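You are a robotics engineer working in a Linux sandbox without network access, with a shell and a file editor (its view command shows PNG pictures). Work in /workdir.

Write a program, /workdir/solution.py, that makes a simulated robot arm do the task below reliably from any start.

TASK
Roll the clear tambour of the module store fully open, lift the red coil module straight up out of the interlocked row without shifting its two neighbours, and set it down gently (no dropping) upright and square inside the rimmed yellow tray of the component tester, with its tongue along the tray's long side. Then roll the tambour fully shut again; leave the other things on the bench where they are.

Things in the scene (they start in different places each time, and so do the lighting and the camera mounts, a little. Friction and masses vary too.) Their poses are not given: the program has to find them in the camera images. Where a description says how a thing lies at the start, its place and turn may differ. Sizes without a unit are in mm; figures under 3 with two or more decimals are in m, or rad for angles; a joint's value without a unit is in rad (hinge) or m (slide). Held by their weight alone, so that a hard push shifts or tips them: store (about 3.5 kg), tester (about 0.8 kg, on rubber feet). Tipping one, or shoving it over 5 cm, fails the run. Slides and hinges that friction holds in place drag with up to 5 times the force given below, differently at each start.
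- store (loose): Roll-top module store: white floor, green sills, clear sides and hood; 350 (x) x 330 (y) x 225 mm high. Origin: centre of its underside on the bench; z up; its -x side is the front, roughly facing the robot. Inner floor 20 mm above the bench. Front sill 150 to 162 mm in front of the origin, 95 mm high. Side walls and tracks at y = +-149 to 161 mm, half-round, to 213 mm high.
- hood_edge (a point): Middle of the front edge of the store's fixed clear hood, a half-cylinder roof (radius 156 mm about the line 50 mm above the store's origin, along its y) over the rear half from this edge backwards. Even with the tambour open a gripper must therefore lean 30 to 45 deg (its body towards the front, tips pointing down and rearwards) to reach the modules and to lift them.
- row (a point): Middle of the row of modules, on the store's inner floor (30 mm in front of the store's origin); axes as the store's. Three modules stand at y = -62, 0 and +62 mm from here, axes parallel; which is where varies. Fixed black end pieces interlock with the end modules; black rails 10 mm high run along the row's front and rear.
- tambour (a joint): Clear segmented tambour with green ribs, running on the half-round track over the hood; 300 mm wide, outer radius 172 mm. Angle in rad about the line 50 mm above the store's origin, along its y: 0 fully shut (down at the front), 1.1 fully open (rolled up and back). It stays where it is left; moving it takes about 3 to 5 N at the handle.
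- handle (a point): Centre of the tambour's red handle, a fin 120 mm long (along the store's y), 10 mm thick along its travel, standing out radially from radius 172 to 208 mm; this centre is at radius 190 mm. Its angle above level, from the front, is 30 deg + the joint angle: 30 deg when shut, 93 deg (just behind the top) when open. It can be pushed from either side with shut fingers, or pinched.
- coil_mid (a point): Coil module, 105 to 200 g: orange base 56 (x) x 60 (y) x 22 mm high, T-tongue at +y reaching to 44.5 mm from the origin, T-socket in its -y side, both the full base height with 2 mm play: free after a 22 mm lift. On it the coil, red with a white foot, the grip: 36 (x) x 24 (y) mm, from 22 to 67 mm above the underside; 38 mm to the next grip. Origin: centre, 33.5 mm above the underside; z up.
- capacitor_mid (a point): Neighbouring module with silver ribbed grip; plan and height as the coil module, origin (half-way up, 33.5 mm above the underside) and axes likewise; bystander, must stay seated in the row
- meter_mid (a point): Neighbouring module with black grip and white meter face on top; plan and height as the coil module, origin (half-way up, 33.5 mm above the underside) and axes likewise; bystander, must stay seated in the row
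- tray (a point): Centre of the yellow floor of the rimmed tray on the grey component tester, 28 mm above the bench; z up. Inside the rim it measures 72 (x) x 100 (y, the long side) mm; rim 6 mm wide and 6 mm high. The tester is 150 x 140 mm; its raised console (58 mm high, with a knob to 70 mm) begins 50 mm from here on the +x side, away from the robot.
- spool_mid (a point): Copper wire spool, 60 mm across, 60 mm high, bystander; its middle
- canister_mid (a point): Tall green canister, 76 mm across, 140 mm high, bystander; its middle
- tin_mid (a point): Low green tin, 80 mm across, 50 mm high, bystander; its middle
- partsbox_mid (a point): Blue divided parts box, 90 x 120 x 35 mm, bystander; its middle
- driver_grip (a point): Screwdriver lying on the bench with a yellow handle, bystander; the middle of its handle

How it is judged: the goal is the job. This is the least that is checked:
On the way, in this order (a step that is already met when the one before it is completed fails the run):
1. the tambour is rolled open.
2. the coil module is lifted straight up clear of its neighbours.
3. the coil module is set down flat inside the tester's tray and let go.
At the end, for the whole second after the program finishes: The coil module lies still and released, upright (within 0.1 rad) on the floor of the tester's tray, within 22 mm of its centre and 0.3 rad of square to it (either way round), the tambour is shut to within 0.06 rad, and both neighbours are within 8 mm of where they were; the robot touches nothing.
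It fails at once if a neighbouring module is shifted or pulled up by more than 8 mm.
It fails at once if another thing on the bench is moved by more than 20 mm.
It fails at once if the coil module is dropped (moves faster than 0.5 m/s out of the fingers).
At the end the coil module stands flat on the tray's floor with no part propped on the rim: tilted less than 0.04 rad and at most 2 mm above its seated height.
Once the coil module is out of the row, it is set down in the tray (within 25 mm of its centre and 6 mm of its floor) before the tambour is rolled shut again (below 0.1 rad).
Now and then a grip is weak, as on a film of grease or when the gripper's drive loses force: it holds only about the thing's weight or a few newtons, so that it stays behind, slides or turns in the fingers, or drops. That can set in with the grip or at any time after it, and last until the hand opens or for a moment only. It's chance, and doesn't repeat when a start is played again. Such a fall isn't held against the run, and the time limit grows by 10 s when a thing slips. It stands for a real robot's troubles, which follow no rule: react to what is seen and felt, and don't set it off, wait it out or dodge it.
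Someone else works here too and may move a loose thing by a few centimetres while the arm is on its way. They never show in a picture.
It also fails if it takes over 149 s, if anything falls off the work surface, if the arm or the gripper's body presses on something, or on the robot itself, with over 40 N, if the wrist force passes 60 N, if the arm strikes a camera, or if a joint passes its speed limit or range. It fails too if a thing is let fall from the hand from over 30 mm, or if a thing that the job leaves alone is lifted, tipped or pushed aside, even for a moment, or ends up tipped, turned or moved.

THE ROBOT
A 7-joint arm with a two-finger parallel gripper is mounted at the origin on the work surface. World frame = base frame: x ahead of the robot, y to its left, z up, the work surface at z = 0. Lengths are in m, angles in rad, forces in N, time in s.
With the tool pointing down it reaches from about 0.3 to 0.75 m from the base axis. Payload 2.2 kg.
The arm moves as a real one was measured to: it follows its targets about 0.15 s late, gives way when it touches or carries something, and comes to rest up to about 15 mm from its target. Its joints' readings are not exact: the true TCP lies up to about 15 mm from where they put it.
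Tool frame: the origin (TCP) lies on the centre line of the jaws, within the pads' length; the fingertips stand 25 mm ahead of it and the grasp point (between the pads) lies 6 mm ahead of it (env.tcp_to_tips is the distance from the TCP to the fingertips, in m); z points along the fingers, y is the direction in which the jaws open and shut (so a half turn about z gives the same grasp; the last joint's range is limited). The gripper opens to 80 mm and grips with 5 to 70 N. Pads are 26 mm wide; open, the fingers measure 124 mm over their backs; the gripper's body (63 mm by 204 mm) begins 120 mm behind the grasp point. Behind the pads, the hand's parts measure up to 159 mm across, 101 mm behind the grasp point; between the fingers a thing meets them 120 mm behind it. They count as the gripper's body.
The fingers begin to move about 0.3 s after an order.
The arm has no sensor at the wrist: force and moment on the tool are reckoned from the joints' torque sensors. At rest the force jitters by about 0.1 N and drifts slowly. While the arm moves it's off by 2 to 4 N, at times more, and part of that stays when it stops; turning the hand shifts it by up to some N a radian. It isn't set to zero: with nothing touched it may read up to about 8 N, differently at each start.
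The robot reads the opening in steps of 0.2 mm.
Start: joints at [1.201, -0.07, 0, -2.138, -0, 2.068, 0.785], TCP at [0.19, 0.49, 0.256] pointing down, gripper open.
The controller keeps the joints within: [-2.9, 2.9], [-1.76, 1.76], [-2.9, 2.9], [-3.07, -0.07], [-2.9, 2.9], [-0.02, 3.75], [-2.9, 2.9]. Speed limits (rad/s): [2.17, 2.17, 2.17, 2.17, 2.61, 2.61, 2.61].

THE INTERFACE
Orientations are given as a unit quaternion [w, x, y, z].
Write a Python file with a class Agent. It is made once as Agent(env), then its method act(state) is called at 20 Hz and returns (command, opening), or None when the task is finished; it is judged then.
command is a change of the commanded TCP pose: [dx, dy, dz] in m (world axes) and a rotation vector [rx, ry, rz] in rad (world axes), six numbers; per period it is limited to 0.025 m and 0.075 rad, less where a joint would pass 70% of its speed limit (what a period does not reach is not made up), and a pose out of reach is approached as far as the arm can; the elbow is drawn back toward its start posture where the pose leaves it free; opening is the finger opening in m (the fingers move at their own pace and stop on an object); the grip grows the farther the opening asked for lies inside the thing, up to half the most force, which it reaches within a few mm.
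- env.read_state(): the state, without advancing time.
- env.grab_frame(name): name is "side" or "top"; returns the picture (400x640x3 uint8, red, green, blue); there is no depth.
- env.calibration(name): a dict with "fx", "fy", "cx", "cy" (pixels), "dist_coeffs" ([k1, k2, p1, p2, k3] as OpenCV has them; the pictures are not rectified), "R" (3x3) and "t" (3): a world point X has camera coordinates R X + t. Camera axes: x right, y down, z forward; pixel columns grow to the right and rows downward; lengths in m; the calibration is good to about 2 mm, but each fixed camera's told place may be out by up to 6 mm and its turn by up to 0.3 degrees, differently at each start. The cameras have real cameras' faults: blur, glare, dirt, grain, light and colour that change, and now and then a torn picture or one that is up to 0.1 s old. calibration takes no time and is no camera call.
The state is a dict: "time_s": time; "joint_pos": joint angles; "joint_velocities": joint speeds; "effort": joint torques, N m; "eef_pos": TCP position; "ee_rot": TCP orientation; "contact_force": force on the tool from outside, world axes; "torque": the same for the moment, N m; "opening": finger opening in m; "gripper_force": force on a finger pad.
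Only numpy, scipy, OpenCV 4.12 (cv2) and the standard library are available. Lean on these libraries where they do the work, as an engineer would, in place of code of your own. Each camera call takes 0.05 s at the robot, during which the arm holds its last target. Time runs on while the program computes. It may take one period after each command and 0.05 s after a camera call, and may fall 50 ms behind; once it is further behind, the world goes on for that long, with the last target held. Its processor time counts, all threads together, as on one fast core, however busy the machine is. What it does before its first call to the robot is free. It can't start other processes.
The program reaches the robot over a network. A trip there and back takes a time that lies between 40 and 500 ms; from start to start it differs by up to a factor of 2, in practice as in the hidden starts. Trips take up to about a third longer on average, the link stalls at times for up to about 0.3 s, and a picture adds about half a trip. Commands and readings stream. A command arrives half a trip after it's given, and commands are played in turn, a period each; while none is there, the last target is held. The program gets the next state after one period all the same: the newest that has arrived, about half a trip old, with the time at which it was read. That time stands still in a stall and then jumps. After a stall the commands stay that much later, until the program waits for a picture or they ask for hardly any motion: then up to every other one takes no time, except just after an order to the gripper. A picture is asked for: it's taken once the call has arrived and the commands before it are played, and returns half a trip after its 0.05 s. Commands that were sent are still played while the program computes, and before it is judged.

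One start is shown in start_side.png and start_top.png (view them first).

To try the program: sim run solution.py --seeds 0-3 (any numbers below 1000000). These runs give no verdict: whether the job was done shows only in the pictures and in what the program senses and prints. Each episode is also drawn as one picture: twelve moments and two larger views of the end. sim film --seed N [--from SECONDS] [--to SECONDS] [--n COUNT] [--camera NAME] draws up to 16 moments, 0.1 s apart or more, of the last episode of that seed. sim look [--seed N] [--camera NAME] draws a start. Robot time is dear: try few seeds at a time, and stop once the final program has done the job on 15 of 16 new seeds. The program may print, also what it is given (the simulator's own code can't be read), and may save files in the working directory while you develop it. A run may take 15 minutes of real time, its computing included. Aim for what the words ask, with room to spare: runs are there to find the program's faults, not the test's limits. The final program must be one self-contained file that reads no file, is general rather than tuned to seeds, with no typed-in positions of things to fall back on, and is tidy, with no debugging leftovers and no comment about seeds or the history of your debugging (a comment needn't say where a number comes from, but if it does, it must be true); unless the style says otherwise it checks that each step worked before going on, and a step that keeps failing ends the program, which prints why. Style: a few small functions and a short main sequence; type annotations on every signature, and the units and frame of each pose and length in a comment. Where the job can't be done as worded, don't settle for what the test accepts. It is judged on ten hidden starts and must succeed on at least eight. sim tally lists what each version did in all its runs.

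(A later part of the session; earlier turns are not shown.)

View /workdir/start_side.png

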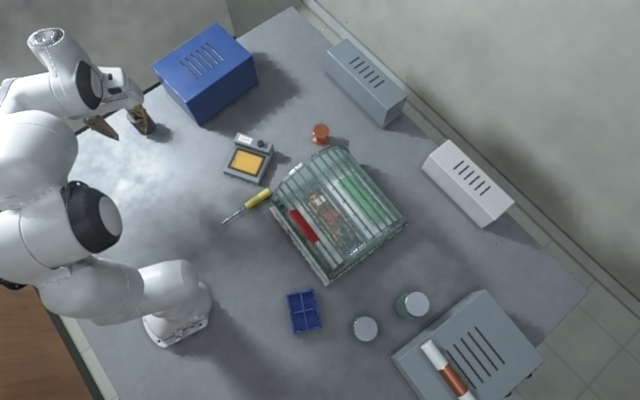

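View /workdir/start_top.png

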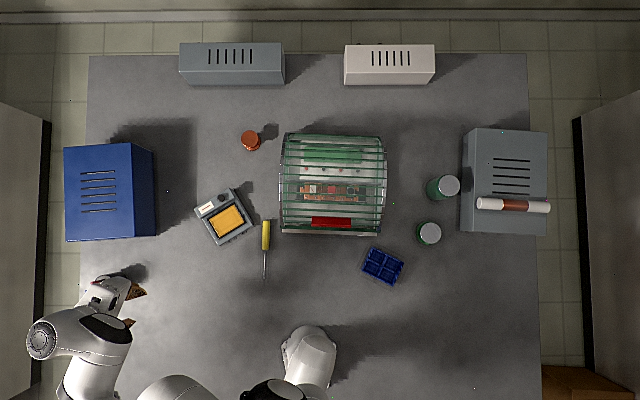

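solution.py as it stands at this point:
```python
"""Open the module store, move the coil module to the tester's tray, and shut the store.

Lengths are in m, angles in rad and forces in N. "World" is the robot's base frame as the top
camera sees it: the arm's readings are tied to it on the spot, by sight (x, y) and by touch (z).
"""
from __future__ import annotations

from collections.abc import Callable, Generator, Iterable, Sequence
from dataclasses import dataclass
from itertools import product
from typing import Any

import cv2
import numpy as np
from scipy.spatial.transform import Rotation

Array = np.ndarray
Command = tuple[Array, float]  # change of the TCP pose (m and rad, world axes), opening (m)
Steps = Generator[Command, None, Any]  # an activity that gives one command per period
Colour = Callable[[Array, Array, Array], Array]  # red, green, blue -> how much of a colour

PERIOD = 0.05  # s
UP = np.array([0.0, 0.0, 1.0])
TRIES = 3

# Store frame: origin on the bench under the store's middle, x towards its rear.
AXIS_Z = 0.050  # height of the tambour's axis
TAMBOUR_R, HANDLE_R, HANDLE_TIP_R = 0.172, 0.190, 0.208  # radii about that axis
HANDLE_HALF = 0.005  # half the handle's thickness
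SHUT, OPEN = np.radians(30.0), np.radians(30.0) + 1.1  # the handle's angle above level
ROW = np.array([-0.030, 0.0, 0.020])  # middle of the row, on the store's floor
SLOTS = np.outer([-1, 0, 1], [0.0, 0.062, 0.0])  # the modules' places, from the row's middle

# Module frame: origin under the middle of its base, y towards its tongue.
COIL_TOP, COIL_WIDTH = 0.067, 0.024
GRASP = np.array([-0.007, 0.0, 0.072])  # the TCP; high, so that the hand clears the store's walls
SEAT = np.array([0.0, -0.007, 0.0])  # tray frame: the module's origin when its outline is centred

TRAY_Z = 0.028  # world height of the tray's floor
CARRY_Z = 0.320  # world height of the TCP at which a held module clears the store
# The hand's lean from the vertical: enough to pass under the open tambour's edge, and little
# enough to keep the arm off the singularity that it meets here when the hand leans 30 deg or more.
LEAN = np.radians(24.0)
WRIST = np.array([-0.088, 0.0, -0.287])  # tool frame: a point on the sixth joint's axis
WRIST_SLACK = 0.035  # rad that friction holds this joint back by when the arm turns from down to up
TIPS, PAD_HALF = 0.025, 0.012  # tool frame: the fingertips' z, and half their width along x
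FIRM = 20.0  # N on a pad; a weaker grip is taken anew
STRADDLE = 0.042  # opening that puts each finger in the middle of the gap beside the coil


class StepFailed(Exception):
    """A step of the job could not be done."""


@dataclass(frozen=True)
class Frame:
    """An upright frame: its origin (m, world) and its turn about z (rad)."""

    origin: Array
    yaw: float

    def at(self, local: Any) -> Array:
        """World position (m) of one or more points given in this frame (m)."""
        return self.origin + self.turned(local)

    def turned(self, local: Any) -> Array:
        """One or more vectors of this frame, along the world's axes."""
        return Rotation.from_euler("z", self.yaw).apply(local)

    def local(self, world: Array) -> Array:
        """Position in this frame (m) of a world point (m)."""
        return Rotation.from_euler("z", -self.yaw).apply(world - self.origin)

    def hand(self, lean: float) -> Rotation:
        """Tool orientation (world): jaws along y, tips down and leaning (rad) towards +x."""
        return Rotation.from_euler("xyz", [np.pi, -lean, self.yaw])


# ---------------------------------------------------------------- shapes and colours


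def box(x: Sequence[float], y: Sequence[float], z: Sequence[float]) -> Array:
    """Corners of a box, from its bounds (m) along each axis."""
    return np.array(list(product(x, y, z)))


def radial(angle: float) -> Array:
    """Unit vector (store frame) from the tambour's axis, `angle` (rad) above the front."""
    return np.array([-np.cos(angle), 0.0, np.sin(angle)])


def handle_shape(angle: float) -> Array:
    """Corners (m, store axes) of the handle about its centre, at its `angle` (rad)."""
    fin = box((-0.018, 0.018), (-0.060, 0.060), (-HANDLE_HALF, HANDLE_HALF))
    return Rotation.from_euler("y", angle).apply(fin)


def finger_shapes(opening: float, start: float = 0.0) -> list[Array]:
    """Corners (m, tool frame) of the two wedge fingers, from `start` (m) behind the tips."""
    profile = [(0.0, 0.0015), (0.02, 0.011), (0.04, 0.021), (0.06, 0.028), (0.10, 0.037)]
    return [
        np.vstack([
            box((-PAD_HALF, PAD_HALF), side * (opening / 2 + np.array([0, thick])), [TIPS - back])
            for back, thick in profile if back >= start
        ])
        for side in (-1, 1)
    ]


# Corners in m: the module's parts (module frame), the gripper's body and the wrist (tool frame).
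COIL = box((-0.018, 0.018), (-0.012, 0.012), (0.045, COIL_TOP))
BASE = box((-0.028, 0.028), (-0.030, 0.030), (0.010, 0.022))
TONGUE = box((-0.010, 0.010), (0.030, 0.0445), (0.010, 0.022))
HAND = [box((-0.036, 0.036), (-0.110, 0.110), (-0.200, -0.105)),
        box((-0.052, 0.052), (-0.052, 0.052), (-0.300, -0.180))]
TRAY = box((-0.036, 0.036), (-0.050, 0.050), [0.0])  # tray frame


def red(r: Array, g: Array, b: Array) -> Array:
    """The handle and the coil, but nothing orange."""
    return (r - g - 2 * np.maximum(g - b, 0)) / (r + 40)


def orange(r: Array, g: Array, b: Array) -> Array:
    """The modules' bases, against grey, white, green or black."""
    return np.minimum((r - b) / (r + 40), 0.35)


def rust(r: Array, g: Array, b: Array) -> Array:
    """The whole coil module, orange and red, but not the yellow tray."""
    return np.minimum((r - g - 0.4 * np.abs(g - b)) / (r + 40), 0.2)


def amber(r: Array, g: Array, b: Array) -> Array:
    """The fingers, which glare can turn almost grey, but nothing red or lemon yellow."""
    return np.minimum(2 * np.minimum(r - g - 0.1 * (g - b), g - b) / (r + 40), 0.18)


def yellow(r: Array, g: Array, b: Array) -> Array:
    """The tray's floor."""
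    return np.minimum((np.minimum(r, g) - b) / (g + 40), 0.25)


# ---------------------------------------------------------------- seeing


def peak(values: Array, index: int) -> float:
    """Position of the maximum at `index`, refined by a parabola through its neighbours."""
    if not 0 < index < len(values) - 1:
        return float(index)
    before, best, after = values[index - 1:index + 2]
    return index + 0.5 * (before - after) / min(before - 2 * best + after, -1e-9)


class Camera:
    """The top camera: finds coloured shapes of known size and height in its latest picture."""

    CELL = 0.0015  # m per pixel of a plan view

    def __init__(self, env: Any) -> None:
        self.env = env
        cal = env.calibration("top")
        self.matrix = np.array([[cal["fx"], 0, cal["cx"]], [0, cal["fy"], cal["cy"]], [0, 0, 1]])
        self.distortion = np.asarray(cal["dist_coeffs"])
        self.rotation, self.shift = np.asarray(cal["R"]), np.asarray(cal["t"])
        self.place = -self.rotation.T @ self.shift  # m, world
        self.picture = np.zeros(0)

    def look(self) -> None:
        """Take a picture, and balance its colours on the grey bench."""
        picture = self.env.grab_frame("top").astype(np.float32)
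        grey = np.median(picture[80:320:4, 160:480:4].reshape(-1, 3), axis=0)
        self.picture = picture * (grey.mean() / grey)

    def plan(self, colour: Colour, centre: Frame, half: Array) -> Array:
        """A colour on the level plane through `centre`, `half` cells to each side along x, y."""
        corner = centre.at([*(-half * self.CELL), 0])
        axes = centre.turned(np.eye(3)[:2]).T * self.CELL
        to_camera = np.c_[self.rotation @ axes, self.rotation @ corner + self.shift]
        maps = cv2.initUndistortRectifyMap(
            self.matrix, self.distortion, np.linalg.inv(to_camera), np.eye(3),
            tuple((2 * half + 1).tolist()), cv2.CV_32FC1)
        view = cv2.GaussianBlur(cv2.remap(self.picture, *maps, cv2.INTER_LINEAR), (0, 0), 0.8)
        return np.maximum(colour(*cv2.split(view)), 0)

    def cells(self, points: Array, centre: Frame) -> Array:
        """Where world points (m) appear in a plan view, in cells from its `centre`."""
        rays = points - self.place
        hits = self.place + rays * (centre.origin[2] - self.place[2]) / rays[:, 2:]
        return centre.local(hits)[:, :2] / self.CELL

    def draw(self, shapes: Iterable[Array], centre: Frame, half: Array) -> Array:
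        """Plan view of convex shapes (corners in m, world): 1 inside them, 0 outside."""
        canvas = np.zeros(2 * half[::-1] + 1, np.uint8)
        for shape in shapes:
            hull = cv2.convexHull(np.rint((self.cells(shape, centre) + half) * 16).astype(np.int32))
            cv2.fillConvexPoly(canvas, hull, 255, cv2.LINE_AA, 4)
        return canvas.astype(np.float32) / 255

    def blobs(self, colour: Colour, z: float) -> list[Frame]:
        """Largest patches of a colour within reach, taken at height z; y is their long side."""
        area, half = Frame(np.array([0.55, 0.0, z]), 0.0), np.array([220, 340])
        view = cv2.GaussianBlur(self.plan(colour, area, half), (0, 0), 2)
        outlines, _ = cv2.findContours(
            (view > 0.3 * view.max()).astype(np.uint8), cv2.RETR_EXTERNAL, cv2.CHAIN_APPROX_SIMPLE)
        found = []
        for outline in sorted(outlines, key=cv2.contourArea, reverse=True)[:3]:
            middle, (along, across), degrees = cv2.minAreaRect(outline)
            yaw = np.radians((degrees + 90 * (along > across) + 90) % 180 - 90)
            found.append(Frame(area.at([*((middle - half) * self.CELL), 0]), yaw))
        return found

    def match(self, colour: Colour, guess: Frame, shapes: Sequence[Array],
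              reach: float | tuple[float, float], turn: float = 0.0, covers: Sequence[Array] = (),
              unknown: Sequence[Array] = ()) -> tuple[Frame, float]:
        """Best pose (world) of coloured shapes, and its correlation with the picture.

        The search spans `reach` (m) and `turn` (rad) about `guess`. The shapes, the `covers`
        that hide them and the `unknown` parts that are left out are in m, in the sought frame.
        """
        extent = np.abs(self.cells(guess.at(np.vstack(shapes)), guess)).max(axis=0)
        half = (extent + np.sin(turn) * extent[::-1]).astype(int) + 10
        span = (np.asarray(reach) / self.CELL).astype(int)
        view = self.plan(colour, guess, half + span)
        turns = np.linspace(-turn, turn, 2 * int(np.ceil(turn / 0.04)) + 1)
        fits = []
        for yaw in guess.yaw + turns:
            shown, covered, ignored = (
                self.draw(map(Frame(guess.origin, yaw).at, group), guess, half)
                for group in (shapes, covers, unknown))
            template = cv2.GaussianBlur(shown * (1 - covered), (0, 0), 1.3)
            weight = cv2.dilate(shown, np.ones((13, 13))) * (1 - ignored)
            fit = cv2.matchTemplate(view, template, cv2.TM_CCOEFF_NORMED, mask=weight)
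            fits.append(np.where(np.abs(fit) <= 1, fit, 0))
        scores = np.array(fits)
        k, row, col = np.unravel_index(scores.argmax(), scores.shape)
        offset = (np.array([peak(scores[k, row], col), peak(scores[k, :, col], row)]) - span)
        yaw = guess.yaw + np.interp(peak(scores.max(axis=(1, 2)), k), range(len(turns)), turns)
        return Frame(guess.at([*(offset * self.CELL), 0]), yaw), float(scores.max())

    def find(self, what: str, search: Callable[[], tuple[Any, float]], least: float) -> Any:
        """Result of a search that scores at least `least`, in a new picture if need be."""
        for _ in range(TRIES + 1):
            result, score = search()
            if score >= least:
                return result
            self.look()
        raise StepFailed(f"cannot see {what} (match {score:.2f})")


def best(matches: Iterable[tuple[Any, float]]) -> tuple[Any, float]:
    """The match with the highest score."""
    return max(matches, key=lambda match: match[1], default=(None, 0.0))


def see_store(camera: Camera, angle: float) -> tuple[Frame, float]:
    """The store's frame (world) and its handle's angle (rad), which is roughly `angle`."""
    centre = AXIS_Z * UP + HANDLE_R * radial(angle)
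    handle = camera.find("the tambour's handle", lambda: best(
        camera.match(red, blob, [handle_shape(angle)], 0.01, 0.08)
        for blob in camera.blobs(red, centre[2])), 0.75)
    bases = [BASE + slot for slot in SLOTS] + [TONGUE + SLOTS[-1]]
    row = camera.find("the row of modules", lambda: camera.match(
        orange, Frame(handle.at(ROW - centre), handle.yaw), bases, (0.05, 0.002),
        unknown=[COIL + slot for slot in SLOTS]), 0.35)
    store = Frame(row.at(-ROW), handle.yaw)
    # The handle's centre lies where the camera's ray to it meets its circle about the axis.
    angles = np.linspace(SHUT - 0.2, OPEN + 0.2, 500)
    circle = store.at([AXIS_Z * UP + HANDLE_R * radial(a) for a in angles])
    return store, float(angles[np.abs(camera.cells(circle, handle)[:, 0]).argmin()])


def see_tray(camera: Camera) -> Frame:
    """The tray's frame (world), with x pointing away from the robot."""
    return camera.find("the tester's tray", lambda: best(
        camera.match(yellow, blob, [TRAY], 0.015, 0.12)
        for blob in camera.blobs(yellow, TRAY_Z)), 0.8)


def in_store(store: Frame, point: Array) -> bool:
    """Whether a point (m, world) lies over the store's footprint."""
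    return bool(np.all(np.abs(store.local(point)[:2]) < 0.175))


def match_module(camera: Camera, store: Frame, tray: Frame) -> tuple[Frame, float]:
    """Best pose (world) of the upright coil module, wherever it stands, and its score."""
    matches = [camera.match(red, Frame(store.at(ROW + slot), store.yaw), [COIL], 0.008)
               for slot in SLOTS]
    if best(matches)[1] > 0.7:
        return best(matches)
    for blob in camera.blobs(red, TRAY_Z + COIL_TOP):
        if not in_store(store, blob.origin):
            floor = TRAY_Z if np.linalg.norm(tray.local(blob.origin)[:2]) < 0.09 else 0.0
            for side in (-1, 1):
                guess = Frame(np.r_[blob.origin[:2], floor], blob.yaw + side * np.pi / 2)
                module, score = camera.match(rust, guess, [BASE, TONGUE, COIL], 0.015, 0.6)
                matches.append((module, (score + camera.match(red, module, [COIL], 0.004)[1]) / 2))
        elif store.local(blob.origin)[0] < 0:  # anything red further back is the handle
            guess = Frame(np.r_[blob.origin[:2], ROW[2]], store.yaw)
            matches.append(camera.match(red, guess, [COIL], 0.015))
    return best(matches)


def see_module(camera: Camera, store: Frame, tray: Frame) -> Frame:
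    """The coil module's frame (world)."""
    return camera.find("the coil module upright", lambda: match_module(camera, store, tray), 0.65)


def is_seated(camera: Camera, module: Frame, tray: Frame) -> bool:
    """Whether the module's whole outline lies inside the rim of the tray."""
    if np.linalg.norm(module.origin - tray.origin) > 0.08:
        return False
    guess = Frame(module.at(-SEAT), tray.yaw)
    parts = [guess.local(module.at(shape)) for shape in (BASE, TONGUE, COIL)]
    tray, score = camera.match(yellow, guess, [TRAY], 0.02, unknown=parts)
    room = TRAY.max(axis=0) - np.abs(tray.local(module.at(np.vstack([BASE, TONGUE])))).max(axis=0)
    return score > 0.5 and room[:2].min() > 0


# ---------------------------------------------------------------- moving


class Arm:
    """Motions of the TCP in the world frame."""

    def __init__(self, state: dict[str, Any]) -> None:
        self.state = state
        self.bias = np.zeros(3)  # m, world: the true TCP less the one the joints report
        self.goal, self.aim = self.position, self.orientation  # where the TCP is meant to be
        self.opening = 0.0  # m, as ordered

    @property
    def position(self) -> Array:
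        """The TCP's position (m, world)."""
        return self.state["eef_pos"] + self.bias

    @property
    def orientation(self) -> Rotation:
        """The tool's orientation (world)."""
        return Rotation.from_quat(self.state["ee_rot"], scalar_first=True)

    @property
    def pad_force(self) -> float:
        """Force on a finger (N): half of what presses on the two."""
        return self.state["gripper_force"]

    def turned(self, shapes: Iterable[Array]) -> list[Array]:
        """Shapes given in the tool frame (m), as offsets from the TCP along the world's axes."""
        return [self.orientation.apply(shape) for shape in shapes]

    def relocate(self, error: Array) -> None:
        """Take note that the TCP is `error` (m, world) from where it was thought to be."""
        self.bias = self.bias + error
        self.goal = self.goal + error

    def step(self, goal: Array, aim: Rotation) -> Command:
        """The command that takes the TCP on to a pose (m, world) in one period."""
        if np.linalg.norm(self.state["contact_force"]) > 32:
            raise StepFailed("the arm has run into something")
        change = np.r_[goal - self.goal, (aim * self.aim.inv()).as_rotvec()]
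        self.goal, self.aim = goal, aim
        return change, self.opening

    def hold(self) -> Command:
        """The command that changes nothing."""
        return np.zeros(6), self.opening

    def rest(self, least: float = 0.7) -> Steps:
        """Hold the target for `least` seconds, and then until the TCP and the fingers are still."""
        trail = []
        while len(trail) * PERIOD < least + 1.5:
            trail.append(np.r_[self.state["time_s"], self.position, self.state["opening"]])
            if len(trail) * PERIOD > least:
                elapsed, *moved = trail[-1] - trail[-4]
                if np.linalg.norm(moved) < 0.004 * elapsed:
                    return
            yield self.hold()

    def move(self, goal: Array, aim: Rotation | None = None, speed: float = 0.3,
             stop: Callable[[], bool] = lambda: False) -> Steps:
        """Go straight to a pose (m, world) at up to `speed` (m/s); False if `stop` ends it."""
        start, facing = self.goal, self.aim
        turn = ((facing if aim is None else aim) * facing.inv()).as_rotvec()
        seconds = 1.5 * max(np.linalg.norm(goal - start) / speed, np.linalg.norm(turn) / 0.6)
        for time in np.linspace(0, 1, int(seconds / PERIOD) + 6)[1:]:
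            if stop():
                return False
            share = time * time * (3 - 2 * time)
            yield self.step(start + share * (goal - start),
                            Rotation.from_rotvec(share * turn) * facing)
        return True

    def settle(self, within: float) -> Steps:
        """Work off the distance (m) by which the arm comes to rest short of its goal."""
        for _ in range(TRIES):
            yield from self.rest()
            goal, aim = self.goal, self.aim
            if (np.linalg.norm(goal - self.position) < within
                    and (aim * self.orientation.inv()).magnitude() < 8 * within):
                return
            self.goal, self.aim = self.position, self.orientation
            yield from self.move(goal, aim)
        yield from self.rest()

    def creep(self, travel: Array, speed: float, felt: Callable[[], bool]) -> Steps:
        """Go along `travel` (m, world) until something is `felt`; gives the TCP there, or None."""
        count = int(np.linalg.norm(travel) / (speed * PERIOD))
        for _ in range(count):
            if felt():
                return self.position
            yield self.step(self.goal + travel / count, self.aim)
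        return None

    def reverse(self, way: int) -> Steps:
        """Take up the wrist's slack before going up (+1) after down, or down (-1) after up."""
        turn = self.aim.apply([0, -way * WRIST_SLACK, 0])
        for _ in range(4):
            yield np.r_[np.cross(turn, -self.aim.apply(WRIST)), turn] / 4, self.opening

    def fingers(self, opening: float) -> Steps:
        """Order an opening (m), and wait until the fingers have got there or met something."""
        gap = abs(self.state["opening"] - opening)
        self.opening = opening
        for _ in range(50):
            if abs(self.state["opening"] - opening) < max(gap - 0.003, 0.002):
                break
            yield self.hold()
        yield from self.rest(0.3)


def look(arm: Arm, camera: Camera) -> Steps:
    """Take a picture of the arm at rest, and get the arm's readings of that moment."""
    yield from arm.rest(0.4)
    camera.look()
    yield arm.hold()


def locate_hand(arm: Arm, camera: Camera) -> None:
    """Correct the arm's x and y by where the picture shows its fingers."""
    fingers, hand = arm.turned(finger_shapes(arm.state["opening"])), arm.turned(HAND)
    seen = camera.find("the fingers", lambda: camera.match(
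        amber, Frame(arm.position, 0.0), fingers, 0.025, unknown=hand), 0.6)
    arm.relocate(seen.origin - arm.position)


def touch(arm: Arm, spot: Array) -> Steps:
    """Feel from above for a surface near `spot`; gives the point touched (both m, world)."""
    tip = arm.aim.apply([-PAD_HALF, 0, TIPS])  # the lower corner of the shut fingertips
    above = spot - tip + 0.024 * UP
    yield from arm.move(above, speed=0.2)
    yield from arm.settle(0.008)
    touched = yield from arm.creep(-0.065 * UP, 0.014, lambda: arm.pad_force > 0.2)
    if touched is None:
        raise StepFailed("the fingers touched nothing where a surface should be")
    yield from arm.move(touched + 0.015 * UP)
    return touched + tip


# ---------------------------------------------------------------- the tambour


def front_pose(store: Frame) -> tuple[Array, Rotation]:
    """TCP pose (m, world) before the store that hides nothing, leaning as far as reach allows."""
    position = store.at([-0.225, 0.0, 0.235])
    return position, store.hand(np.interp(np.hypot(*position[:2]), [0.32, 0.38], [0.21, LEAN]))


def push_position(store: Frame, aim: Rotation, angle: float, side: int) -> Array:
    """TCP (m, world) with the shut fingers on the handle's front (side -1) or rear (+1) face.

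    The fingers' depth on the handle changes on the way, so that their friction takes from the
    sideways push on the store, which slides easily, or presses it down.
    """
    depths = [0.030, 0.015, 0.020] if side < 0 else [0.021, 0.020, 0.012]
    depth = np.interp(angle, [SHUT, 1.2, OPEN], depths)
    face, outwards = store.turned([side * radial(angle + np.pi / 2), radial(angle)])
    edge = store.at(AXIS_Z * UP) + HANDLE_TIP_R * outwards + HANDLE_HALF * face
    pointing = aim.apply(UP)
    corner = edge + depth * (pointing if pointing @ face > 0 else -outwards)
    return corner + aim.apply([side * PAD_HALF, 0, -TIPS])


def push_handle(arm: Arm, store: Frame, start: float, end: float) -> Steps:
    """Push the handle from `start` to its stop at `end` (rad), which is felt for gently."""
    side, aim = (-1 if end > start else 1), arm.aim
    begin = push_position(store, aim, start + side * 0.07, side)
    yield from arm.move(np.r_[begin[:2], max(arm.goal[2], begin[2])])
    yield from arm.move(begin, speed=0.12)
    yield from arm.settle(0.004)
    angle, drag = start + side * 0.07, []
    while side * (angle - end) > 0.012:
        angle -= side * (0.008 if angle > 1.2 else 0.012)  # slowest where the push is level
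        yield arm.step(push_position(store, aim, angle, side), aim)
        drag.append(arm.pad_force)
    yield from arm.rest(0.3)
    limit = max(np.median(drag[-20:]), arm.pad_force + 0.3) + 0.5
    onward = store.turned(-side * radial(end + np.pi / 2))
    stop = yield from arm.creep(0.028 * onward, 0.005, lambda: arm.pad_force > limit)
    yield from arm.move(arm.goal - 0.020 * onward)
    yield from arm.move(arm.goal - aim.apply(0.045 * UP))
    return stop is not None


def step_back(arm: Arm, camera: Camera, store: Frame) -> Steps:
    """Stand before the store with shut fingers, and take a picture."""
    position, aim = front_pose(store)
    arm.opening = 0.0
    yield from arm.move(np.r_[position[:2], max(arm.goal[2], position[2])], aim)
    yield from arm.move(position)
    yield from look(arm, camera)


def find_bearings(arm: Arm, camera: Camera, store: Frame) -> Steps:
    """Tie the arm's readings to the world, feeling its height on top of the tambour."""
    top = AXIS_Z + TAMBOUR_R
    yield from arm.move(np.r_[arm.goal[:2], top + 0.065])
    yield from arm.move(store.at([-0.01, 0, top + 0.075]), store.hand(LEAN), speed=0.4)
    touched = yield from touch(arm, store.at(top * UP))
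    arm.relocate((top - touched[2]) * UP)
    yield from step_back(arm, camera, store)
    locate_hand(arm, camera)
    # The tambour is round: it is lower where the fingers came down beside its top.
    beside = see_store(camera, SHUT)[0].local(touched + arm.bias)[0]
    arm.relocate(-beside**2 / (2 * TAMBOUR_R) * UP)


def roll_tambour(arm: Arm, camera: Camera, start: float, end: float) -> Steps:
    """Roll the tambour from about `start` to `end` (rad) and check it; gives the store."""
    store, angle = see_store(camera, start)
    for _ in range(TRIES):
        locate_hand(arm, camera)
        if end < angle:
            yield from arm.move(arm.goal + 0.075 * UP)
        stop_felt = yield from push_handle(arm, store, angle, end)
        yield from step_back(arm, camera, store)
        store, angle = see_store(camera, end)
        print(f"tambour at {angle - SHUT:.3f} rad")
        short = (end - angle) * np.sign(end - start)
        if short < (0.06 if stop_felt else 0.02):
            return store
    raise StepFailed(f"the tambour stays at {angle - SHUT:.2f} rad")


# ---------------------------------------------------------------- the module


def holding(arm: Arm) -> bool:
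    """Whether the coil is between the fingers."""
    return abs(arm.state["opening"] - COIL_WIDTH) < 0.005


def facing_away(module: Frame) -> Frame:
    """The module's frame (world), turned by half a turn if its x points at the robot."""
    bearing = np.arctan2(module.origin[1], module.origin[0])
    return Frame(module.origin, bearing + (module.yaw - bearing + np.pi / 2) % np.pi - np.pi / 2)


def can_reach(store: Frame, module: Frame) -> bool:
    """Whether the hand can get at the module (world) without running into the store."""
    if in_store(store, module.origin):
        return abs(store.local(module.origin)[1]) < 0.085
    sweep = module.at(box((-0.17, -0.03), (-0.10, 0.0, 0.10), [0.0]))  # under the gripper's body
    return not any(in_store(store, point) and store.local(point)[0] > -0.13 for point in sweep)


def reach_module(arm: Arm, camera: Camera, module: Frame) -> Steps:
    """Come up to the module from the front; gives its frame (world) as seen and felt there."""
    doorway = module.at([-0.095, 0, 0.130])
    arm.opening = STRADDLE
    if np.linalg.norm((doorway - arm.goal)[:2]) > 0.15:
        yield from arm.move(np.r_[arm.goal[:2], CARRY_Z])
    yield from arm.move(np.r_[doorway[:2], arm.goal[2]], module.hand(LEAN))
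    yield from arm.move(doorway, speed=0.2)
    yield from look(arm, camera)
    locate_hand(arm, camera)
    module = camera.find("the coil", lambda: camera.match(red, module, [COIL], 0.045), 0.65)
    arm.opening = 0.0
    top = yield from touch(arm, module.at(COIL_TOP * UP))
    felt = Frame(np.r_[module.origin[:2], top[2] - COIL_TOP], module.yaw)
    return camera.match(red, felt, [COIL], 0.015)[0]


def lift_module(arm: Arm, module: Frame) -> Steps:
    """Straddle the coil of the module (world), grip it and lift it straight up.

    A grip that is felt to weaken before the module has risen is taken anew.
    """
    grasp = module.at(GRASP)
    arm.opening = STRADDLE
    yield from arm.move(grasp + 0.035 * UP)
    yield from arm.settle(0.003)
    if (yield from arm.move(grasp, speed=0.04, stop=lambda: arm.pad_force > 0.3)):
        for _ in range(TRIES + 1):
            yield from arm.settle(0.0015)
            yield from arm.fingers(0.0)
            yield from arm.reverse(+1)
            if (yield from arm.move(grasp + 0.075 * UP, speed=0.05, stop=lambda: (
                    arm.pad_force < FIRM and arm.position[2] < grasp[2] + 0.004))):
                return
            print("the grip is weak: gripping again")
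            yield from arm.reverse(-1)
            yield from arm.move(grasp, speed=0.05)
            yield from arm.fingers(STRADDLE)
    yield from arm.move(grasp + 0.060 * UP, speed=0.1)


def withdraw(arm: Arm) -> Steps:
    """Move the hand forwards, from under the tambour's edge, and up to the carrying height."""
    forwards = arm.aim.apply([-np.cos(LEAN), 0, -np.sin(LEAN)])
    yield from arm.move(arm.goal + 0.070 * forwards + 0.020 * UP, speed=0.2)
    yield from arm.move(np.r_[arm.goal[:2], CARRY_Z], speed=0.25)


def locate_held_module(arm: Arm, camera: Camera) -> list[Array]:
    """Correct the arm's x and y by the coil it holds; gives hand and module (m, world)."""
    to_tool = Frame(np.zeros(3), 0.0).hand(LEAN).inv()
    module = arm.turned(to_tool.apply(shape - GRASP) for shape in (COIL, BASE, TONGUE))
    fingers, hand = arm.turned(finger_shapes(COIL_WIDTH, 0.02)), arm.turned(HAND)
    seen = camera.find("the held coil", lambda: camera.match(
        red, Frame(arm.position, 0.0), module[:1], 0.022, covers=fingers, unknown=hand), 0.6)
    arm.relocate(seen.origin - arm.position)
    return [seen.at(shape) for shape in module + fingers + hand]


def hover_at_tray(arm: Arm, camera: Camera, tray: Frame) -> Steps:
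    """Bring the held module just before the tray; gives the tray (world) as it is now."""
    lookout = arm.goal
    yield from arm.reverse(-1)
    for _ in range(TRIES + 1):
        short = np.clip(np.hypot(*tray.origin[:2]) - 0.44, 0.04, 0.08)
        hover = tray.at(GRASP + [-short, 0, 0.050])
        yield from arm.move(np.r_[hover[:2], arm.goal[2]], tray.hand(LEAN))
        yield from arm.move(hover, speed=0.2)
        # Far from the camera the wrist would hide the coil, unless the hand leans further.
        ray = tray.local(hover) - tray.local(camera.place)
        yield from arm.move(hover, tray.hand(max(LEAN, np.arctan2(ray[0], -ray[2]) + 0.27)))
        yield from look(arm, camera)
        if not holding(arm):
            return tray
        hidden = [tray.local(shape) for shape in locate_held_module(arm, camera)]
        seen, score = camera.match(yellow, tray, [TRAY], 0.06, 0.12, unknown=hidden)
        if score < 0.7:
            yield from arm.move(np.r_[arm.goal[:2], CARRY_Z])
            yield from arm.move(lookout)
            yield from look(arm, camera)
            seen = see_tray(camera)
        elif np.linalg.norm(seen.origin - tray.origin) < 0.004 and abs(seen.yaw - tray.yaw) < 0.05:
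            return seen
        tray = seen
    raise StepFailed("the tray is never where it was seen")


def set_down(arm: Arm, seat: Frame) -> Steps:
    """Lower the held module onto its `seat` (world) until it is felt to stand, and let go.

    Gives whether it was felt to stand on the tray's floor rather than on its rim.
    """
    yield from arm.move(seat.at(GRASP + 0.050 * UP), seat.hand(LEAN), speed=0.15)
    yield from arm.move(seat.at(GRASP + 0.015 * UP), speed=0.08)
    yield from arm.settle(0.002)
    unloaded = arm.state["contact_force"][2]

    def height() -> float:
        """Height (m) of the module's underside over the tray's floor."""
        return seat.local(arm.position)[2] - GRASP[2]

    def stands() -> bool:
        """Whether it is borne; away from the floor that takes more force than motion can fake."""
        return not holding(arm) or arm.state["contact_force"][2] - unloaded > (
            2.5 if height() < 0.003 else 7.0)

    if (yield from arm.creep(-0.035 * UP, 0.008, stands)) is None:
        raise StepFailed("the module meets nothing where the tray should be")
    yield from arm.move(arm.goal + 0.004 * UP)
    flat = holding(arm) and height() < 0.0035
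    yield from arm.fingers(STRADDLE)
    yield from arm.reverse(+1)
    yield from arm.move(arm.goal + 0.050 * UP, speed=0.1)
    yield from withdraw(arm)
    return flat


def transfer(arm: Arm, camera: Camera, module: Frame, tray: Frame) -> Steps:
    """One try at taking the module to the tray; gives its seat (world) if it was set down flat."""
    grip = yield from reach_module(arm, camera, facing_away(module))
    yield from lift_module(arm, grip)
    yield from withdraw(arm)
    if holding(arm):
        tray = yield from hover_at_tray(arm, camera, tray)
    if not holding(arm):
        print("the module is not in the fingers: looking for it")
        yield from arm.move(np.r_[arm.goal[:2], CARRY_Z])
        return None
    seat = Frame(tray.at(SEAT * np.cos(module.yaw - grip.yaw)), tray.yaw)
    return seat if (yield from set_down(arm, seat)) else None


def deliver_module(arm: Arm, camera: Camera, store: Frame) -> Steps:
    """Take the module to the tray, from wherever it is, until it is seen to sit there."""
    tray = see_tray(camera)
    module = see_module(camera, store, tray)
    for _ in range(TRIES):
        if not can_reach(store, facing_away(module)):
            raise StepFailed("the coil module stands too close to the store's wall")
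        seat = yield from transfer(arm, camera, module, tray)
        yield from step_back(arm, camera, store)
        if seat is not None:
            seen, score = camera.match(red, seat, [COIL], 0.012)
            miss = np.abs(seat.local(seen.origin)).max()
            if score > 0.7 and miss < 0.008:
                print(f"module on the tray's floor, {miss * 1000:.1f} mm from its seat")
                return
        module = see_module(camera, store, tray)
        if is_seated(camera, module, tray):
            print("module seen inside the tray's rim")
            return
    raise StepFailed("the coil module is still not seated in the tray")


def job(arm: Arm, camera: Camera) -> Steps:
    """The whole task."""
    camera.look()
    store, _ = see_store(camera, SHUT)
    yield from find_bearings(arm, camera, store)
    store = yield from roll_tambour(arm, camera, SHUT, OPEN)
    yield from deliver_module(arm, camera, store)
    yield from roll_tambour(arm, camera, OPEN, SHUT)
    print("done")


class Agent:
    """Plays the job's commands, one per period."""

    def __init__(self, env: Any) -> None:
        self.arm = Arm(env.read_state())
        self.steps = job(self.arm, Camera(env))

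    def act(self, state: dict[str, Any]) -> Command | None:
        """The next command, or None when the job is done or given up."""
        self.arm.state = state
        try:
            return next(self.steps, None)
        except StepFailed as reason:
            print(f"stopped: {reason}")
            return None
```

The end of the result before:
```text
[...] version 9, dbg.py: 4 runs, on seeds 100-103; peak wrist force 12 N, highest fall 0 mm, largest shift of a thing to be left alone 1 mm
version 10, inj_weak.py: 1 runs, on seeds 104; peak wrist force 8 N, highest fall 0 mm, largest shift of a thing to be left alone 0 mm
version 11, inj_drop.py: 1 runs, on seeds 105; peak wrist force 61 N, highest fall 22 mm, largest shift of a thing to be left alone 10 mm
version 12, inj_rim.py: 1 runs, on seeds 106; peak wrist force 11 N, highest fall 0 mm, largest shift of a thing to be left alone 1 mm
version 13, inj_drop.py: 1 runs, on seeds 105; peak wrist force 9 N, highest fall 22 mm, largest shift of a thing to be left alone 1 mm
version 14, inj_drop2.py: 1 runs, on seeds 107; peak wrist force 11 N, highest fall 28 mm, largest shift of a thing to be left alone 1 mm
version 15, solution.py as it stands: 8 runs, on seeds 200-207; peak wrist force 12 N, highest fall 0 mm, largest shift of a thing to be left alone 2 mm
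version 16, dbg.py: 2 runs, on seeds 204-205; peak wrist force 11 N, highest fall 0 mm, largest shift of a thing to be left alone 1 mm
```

```bash
cd /workdir && sed -n 271,464p solution.py
```

```text


def see_tray(camera: Camera) -> Frame:
    """The tray's frame (world), with x pointing away from the robot."""
    return camera.find("the tester's tray", lambda: best(
        camera.match(yellow, blob, [TRAY], 0.015, 0.12)
        for blob in camera.blobs(yellow, TRAY_Z)), 0.8)


def in_store(store: Frame, point: Array) -> bool:
    """Whether a point (m, world) lies over the store's footprint."""
    return bool(np.all(np.abs(store.local(point)[:2]) < 0.175))


def match_module(camera: Camera, store: Frame, tray: Frame) -> tuple[Frame, float]:
    """Best pose (world) of the upright coil module, wherever it stands, and its score."""
    matches = [camera.match(red, Frame(store.at(ROW + slot), store.yaw), [COIL], 0.008)
               for slot in SLOTS]
    if best(matches)[1] > 0.7:
        return best(matches)
    for blob in camera.blobs(red, TRAY_Z + COIL_TOP):
        if not in_store(store, blob.origin):
            floor = TRAY_Z if np.linalg.norm(tray.local(blob.origin)[:2]) < 0.09 else 0.0
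            for side in (-1, 1):
                guess = Frame(np.r_[blob.origin[:2], floor], blob.yaw + side * np.pi / 2)
                module, score = camera.match(rust, guess, [BASE, TONGUE, COIL], 0.015, 0.6)
                matches.append((module, (score + camera.match(red, module, [COIL], 0.004)[1]) / 2))
        elif store.local(blob.origin)[0] < 0:  # anything red further back is the handle
            guess = Frame(np.r_[blob.origin[:2], ROW[2]], store.yaw)
            matches.append(camera.match(red, guess, [COIL], 0.015))
    return best(matches)


def see_module(camera: Camera, store: Frame, tray: Frame) -> Frame:
    """The coil module's frame (world)."""
    return camera.find("the coil module upright", lambda: match_module(camera, store, tray), 0.65)


def is_seated(camera: Camera, module: Frame, tray: Frame) -> bool:
    """Whether the module's whole outline lies inside the rim of the tray."""
    if np.linalg.norm(module.origin - tray.origin) > 0.08:
        return False
    guess = Frame(module.at(-SEAT), tray.yaw)
    parts = [guess.local(module.at(shape)) for shape in (BASE, TONGUE, COIL)]
    tray, score = camera.match(yellow, guess, [TRAY], 0.02, unknown=parts)
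    room = TRAY.max(axis=0) - np.abs(tray.local(module.at(np.vstack([BASE, TONGUE])))).max(axis=0)
    return score > 0.5 and room[:2].min() > 0


# ---------------------------------------------------------------- moving


class Arm:
    """Motions of the TCP in the world frame."""

    def __init__(self, state: dict[str, Any]) -> None:
        self.state = state
        self.bias = np.zeros(3)  # m, world: the true TCP less the one the joints report
        self.goal, self.aim = self.position, self.orientation  # where the TCP is meant to be
        self.opening = 0.0  # m, as ordered

    @property
    def position(self) -> Array:
        """The TCP's position (m, world)."""
        return self.state["eef_pos"] + self.bias

    @property
    def orientation(self) -> Rotation:
        """The tool's orientation (world)."""
        return Rotation.from_quat(self.state["ee_rot"], scalar_first=True)

    @property
    def pad_force(self) -> float:
        """Force on a finger (N): half of what presses on the two."""
        return self.state["gripper_force"]

    def turned(self, shapes: Iterable[Array]) -> list[Array]:
        """Shapes given in the tool frame (m), as offsets from the TCP along the world's axes."""
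        return [self.orientation.apply(shape) for shape in shapes]

    def relocate(self, error: Array) -> None:
        """Take note that the TCP is `error` (m, world) from where it was thought to be."""
        self.bias = self.bias + error
        self.goal = self.goal + error

    def step(self, goal: Array, aim: Rotation) -> Command:
        """The command that takes the TCP on to a pose (m, world) in one period."""
        if np.linalg.norm(self.state["contact_force"]) > 32:
            raise StepFailed("the arm has run into something")
        change = np.r_[goal - self.goal, (aim * self.aim.inv()).as_rotvec()]
        self.goal, self.aim = goal, aim
        return change, self.opening

    def hold(self) -> Command:
        """The command that changes nothing."""
        return np.zeros(6), self.opening

    def rest(self, least: float = 0.7) -> Steps:
        """Hold the target for `least` seconds, and then until the TCP and the fingers are still."""
        trail = []
        while len(trail) * PERIOD < least + 1.5:
            trail.append(np.r_[self.state["time_s"], self.position, self.state["opening"]])
            if len(trail) * PERIOD > least:
                elapsed, *moved = trail[-1] - trail[-4]
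                if np.linalg.norm(moved) < 0.004 * elapsed:
                    return
            yield self.hold()

    def move(self, goal: Array, aim: Rotation | None = None, speed: float = 0.3,
             stop: Callable[[], bool] = lambda: False) -> Steps:
        """Go straight to a pose (m, world) at up to `speed` (m/s); False if `stop` ends it."""
        start, facing = self.goal, self.aim
        turn = ((facing if aim is None else aim) * facing.inv()).as_rotvec()
        seconds = 1.5 * max(np.linalg.norm(goal - start) / speed, np.linalg.norm(turn) / 0.6)
        for time in np.linspace(0, 1, int(seconds / PERIOD) + 6)[1:]:
            if stop():
                return False
            share = time * time * (3 - 2 * time)
            yield self.step(start + share * (goal - start),
                            Rotation.from_rotvec(share * turn) * facing)
        return True

    def settle(self, within: float) -> Steps:
        """Work off the distance (m) by which the arm comes to rest short of its goal."""
        for _ in range(TRIES):
            yield from self.rest()
            goal, aim = self.goal, self.aim
            if (np.linalg.norm(goal - self.position) < within
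                    and (aim * self.orientation.inv()).magnitude() < 8 * within):
                return
            self.goal, self.aim = self.position, self.orientation
            yield from self.move(goal, aim)
        yield from self.rest()

    def creep(self, travel: Array, speed: float, felt: Callable[[], bool]) -> Steps:
        """Go along `travel` (m, world) until something is `felt`; gives the TCP there, or None."""
        count = int(np.linalg.norm(travel) / (speed * PERIOD))
        for _ in range(count):
            if felt():
                return self.position
            yield self.step(self.goal + travel / count, self.aim)
        return None

    def reverse(self, way: int) -> Steps:
        """Take up the wrist's slack before going up (+1) after down, or down (-1) after up."""
        turn = self.aim.apply([0, -way * WRIST_SLACK, 0])
        for _ in range(4):
            yield np.r_[np.cross(turn, -self.aim.apply(WRIST)), turn] / 4, self.opening

    def fingers(self, opening: float) -> Steps:
        """Order an opening (m), and wait until the fingers have got there or met something."""
        gap = abs(self.state["opening"] - opening)
        self.opening = opening
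        for _ in range(50):
            if abs(self.state["opening"] - opening) < max(gap - 0.003, 0.002):
                break
            yield self.hold()
        yield from self.rest(0.3)


def look(arm: Arm, camera: Camera) -> Steps:
    """Take a picture of the arm at rest, and get the arm's readings of that moment."""
    yield from arm.rest(0.4)
    camera.look()
    yield arm.hold()


def locate_hand(arm: Arm, camera: Camera) -> None:
    """Correct the arm's x and y by where the picture shows its fingers."""
    fingers, hand = arm.turned(finger_shapes(arm.state["opening"])), arm.turned(HAND)
    seen = camera.find("the fingers", lambda: camera.match(
        amber, Frame(arm.position, 0.0), fingers, 0.025, unknown=hand), 0.6)
    arm.relocate(seen.origin - arm.position)


def touch(arm: Arm, spot: Array) -> Steps:
    """Feel from above for a surface near `spot`; gives the point touched (both m, world)."""
    tip = arm.aim.apply([-PAD_HALF, 0, TIPS])  # the lower corner of the shut fingertips
    above = spot - tip + 0.024 * UP
    yield from arm.move(above, speed=0.2)
    yield from arm.settle(0.008)
    touched = yield from arm.creep(-0.065 * UP, 0.014, lambda: arm.pad_force > 0.2)
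    if touched is None:
        raise StepFailed("the fingers touched nothing where a surface should be")
    yield from arm.move(touched + 0.015 * UP)
    return touched + tip


# ---------------------------------------------------------------- the tambour


def front_pose(store: Frame) -> tuple[Array, Rotation]:
    """TCP pose (m, world) before the store that hides nothing, leaning as far as reach allows."""
    position = store.at([-0.225, 0.0, 0.235])
```

```bash
cd /workdir && cp solution.py v15.py && python3 - <<'E'
s=open('solution.py').read()
s=s.replace('''STRADDLE = 0.042 ''','''GIVE = 0.003  # the arm gives way by this much, away from its base, as a held module lands
STRADDLE = 0.042 ''')
s=s.replace('''    yield from arm.move(seat.at(GRASP + 0.050 * UP), seat.hand(LEAN), speed=0.15)
    yield from arm.move(seat.at(GRASP + 0.015 * UP), speed=0.08)
''','''    landing = seat.at(GRASP - [GIVE, 0, 0])
    yield from arm.move(landing + 0.050 * UP, seat.hand(LEAN), speed=0.15)
    yield from arm.move(landing + 0.015 * UP, speed=0.08)
''')
s=s.replace("-ray[2]) + 0.27)","-ray[2]) + 0.30)")
open('solution.py','w').write(s)
E
diff v15.py solution.py; sim run solution.py --seeds 300-303 | cut -c1-220
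```

```text
47a48
> GIVE = 0.003  # the arm gives way by this much, away from its base, as a held module lands
636c637
<         yield from arm.move(hover, tray.hand(max(LEAN, np.arctan2(ray[0], -ray[2]) + 0.27)))
---
>         yield from arm.move(hover, tray.hand(max(LEAN, np.arctan2(ray[0], -ray[2]) + 0.30)))
658,659c659,661
<     yield from arm.move(seat.at(GRASP + 0.050 * UP), seat.hand(LEAN), speed=0.15)
<     yield from arm.move(seat.at(GRASP + 0.015 * UP), speed=0.08)
---
>     landing = seat.at(GRASP - [GIVE, 0, 0])
>     yield from arm.move(landing + 0.050 * UP, seat.hand(LEAN), speed=0.15)
>     yield from arm.move(landing + 0.015 * UP, speed=0.08)
seed 300: ran (95.7 s, 0.12 s of it while the program computed)
  peaks (forces smoothed over 0.04 s; joint_speed as a share of its limit): {'wrist_N': 12.18, 'joint_speed': 0.43}; upsets: ['tester was moved 15 mm at 53.4 s']
  printed:
    tambour at 1.108 rad
    module on the tray's floor, 0.9 mm from its seat
    tambour at -0.038 rad
    done
seed 301: ran (97.67 s, 0.12 s of it while the program computed)
  peaks (forces smoothed over 0.04 s; joint_speed as a share of its limit): {'wrist_N': 9.2, 'joint_speed': 0.35}; upsets: ['tester was moved 23 mm at 56.3 s']
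  printed:
    tambour at 1.108 rad
    the grip is weak: gripping again
    module on the tray's floor, 3.0 mm from its seat
    tambour at 0.004 rad
    done
seed 302: ran (90.18 s, 0.12 s of it while the program computed)
  peaks (forces smoothed over 0.04 s; joint_speed as a share of its limit): {'wrist_N': 8.77, 'joint_speed': 0.51}; upsets: ['tester was moved 35 mm at 49.9 s']
  printed:
    tambour at 1.105 rad
    module on the tray's floor, 1.9 mm from its seat
    tambour at -0.002 rad
    done
seed 303: ran (93.4 s, 0.06 s of it while the program computed)
  peaks (forces smoothed over 0.04 s; joint_speed as a share of its limit): {'wrist_N': 8.45, 'joint_speed': 0.39}
  printed:
    tambour at 1.102 rad
    module on the tray's floor, 3.4 mm from its seat
    tambour at 0.022 rad
    done
seed 300 drawn, picture: /workdir/pics/film_48_300.png
seed 301 drawn, picture: /workdir/pics/film_48_301.png
seed 302 drawn, picture: /workdir/pics/film_48_302.png
seed 303 drawn, picture: /workdir/pics/film_48_303.png
4 run
```

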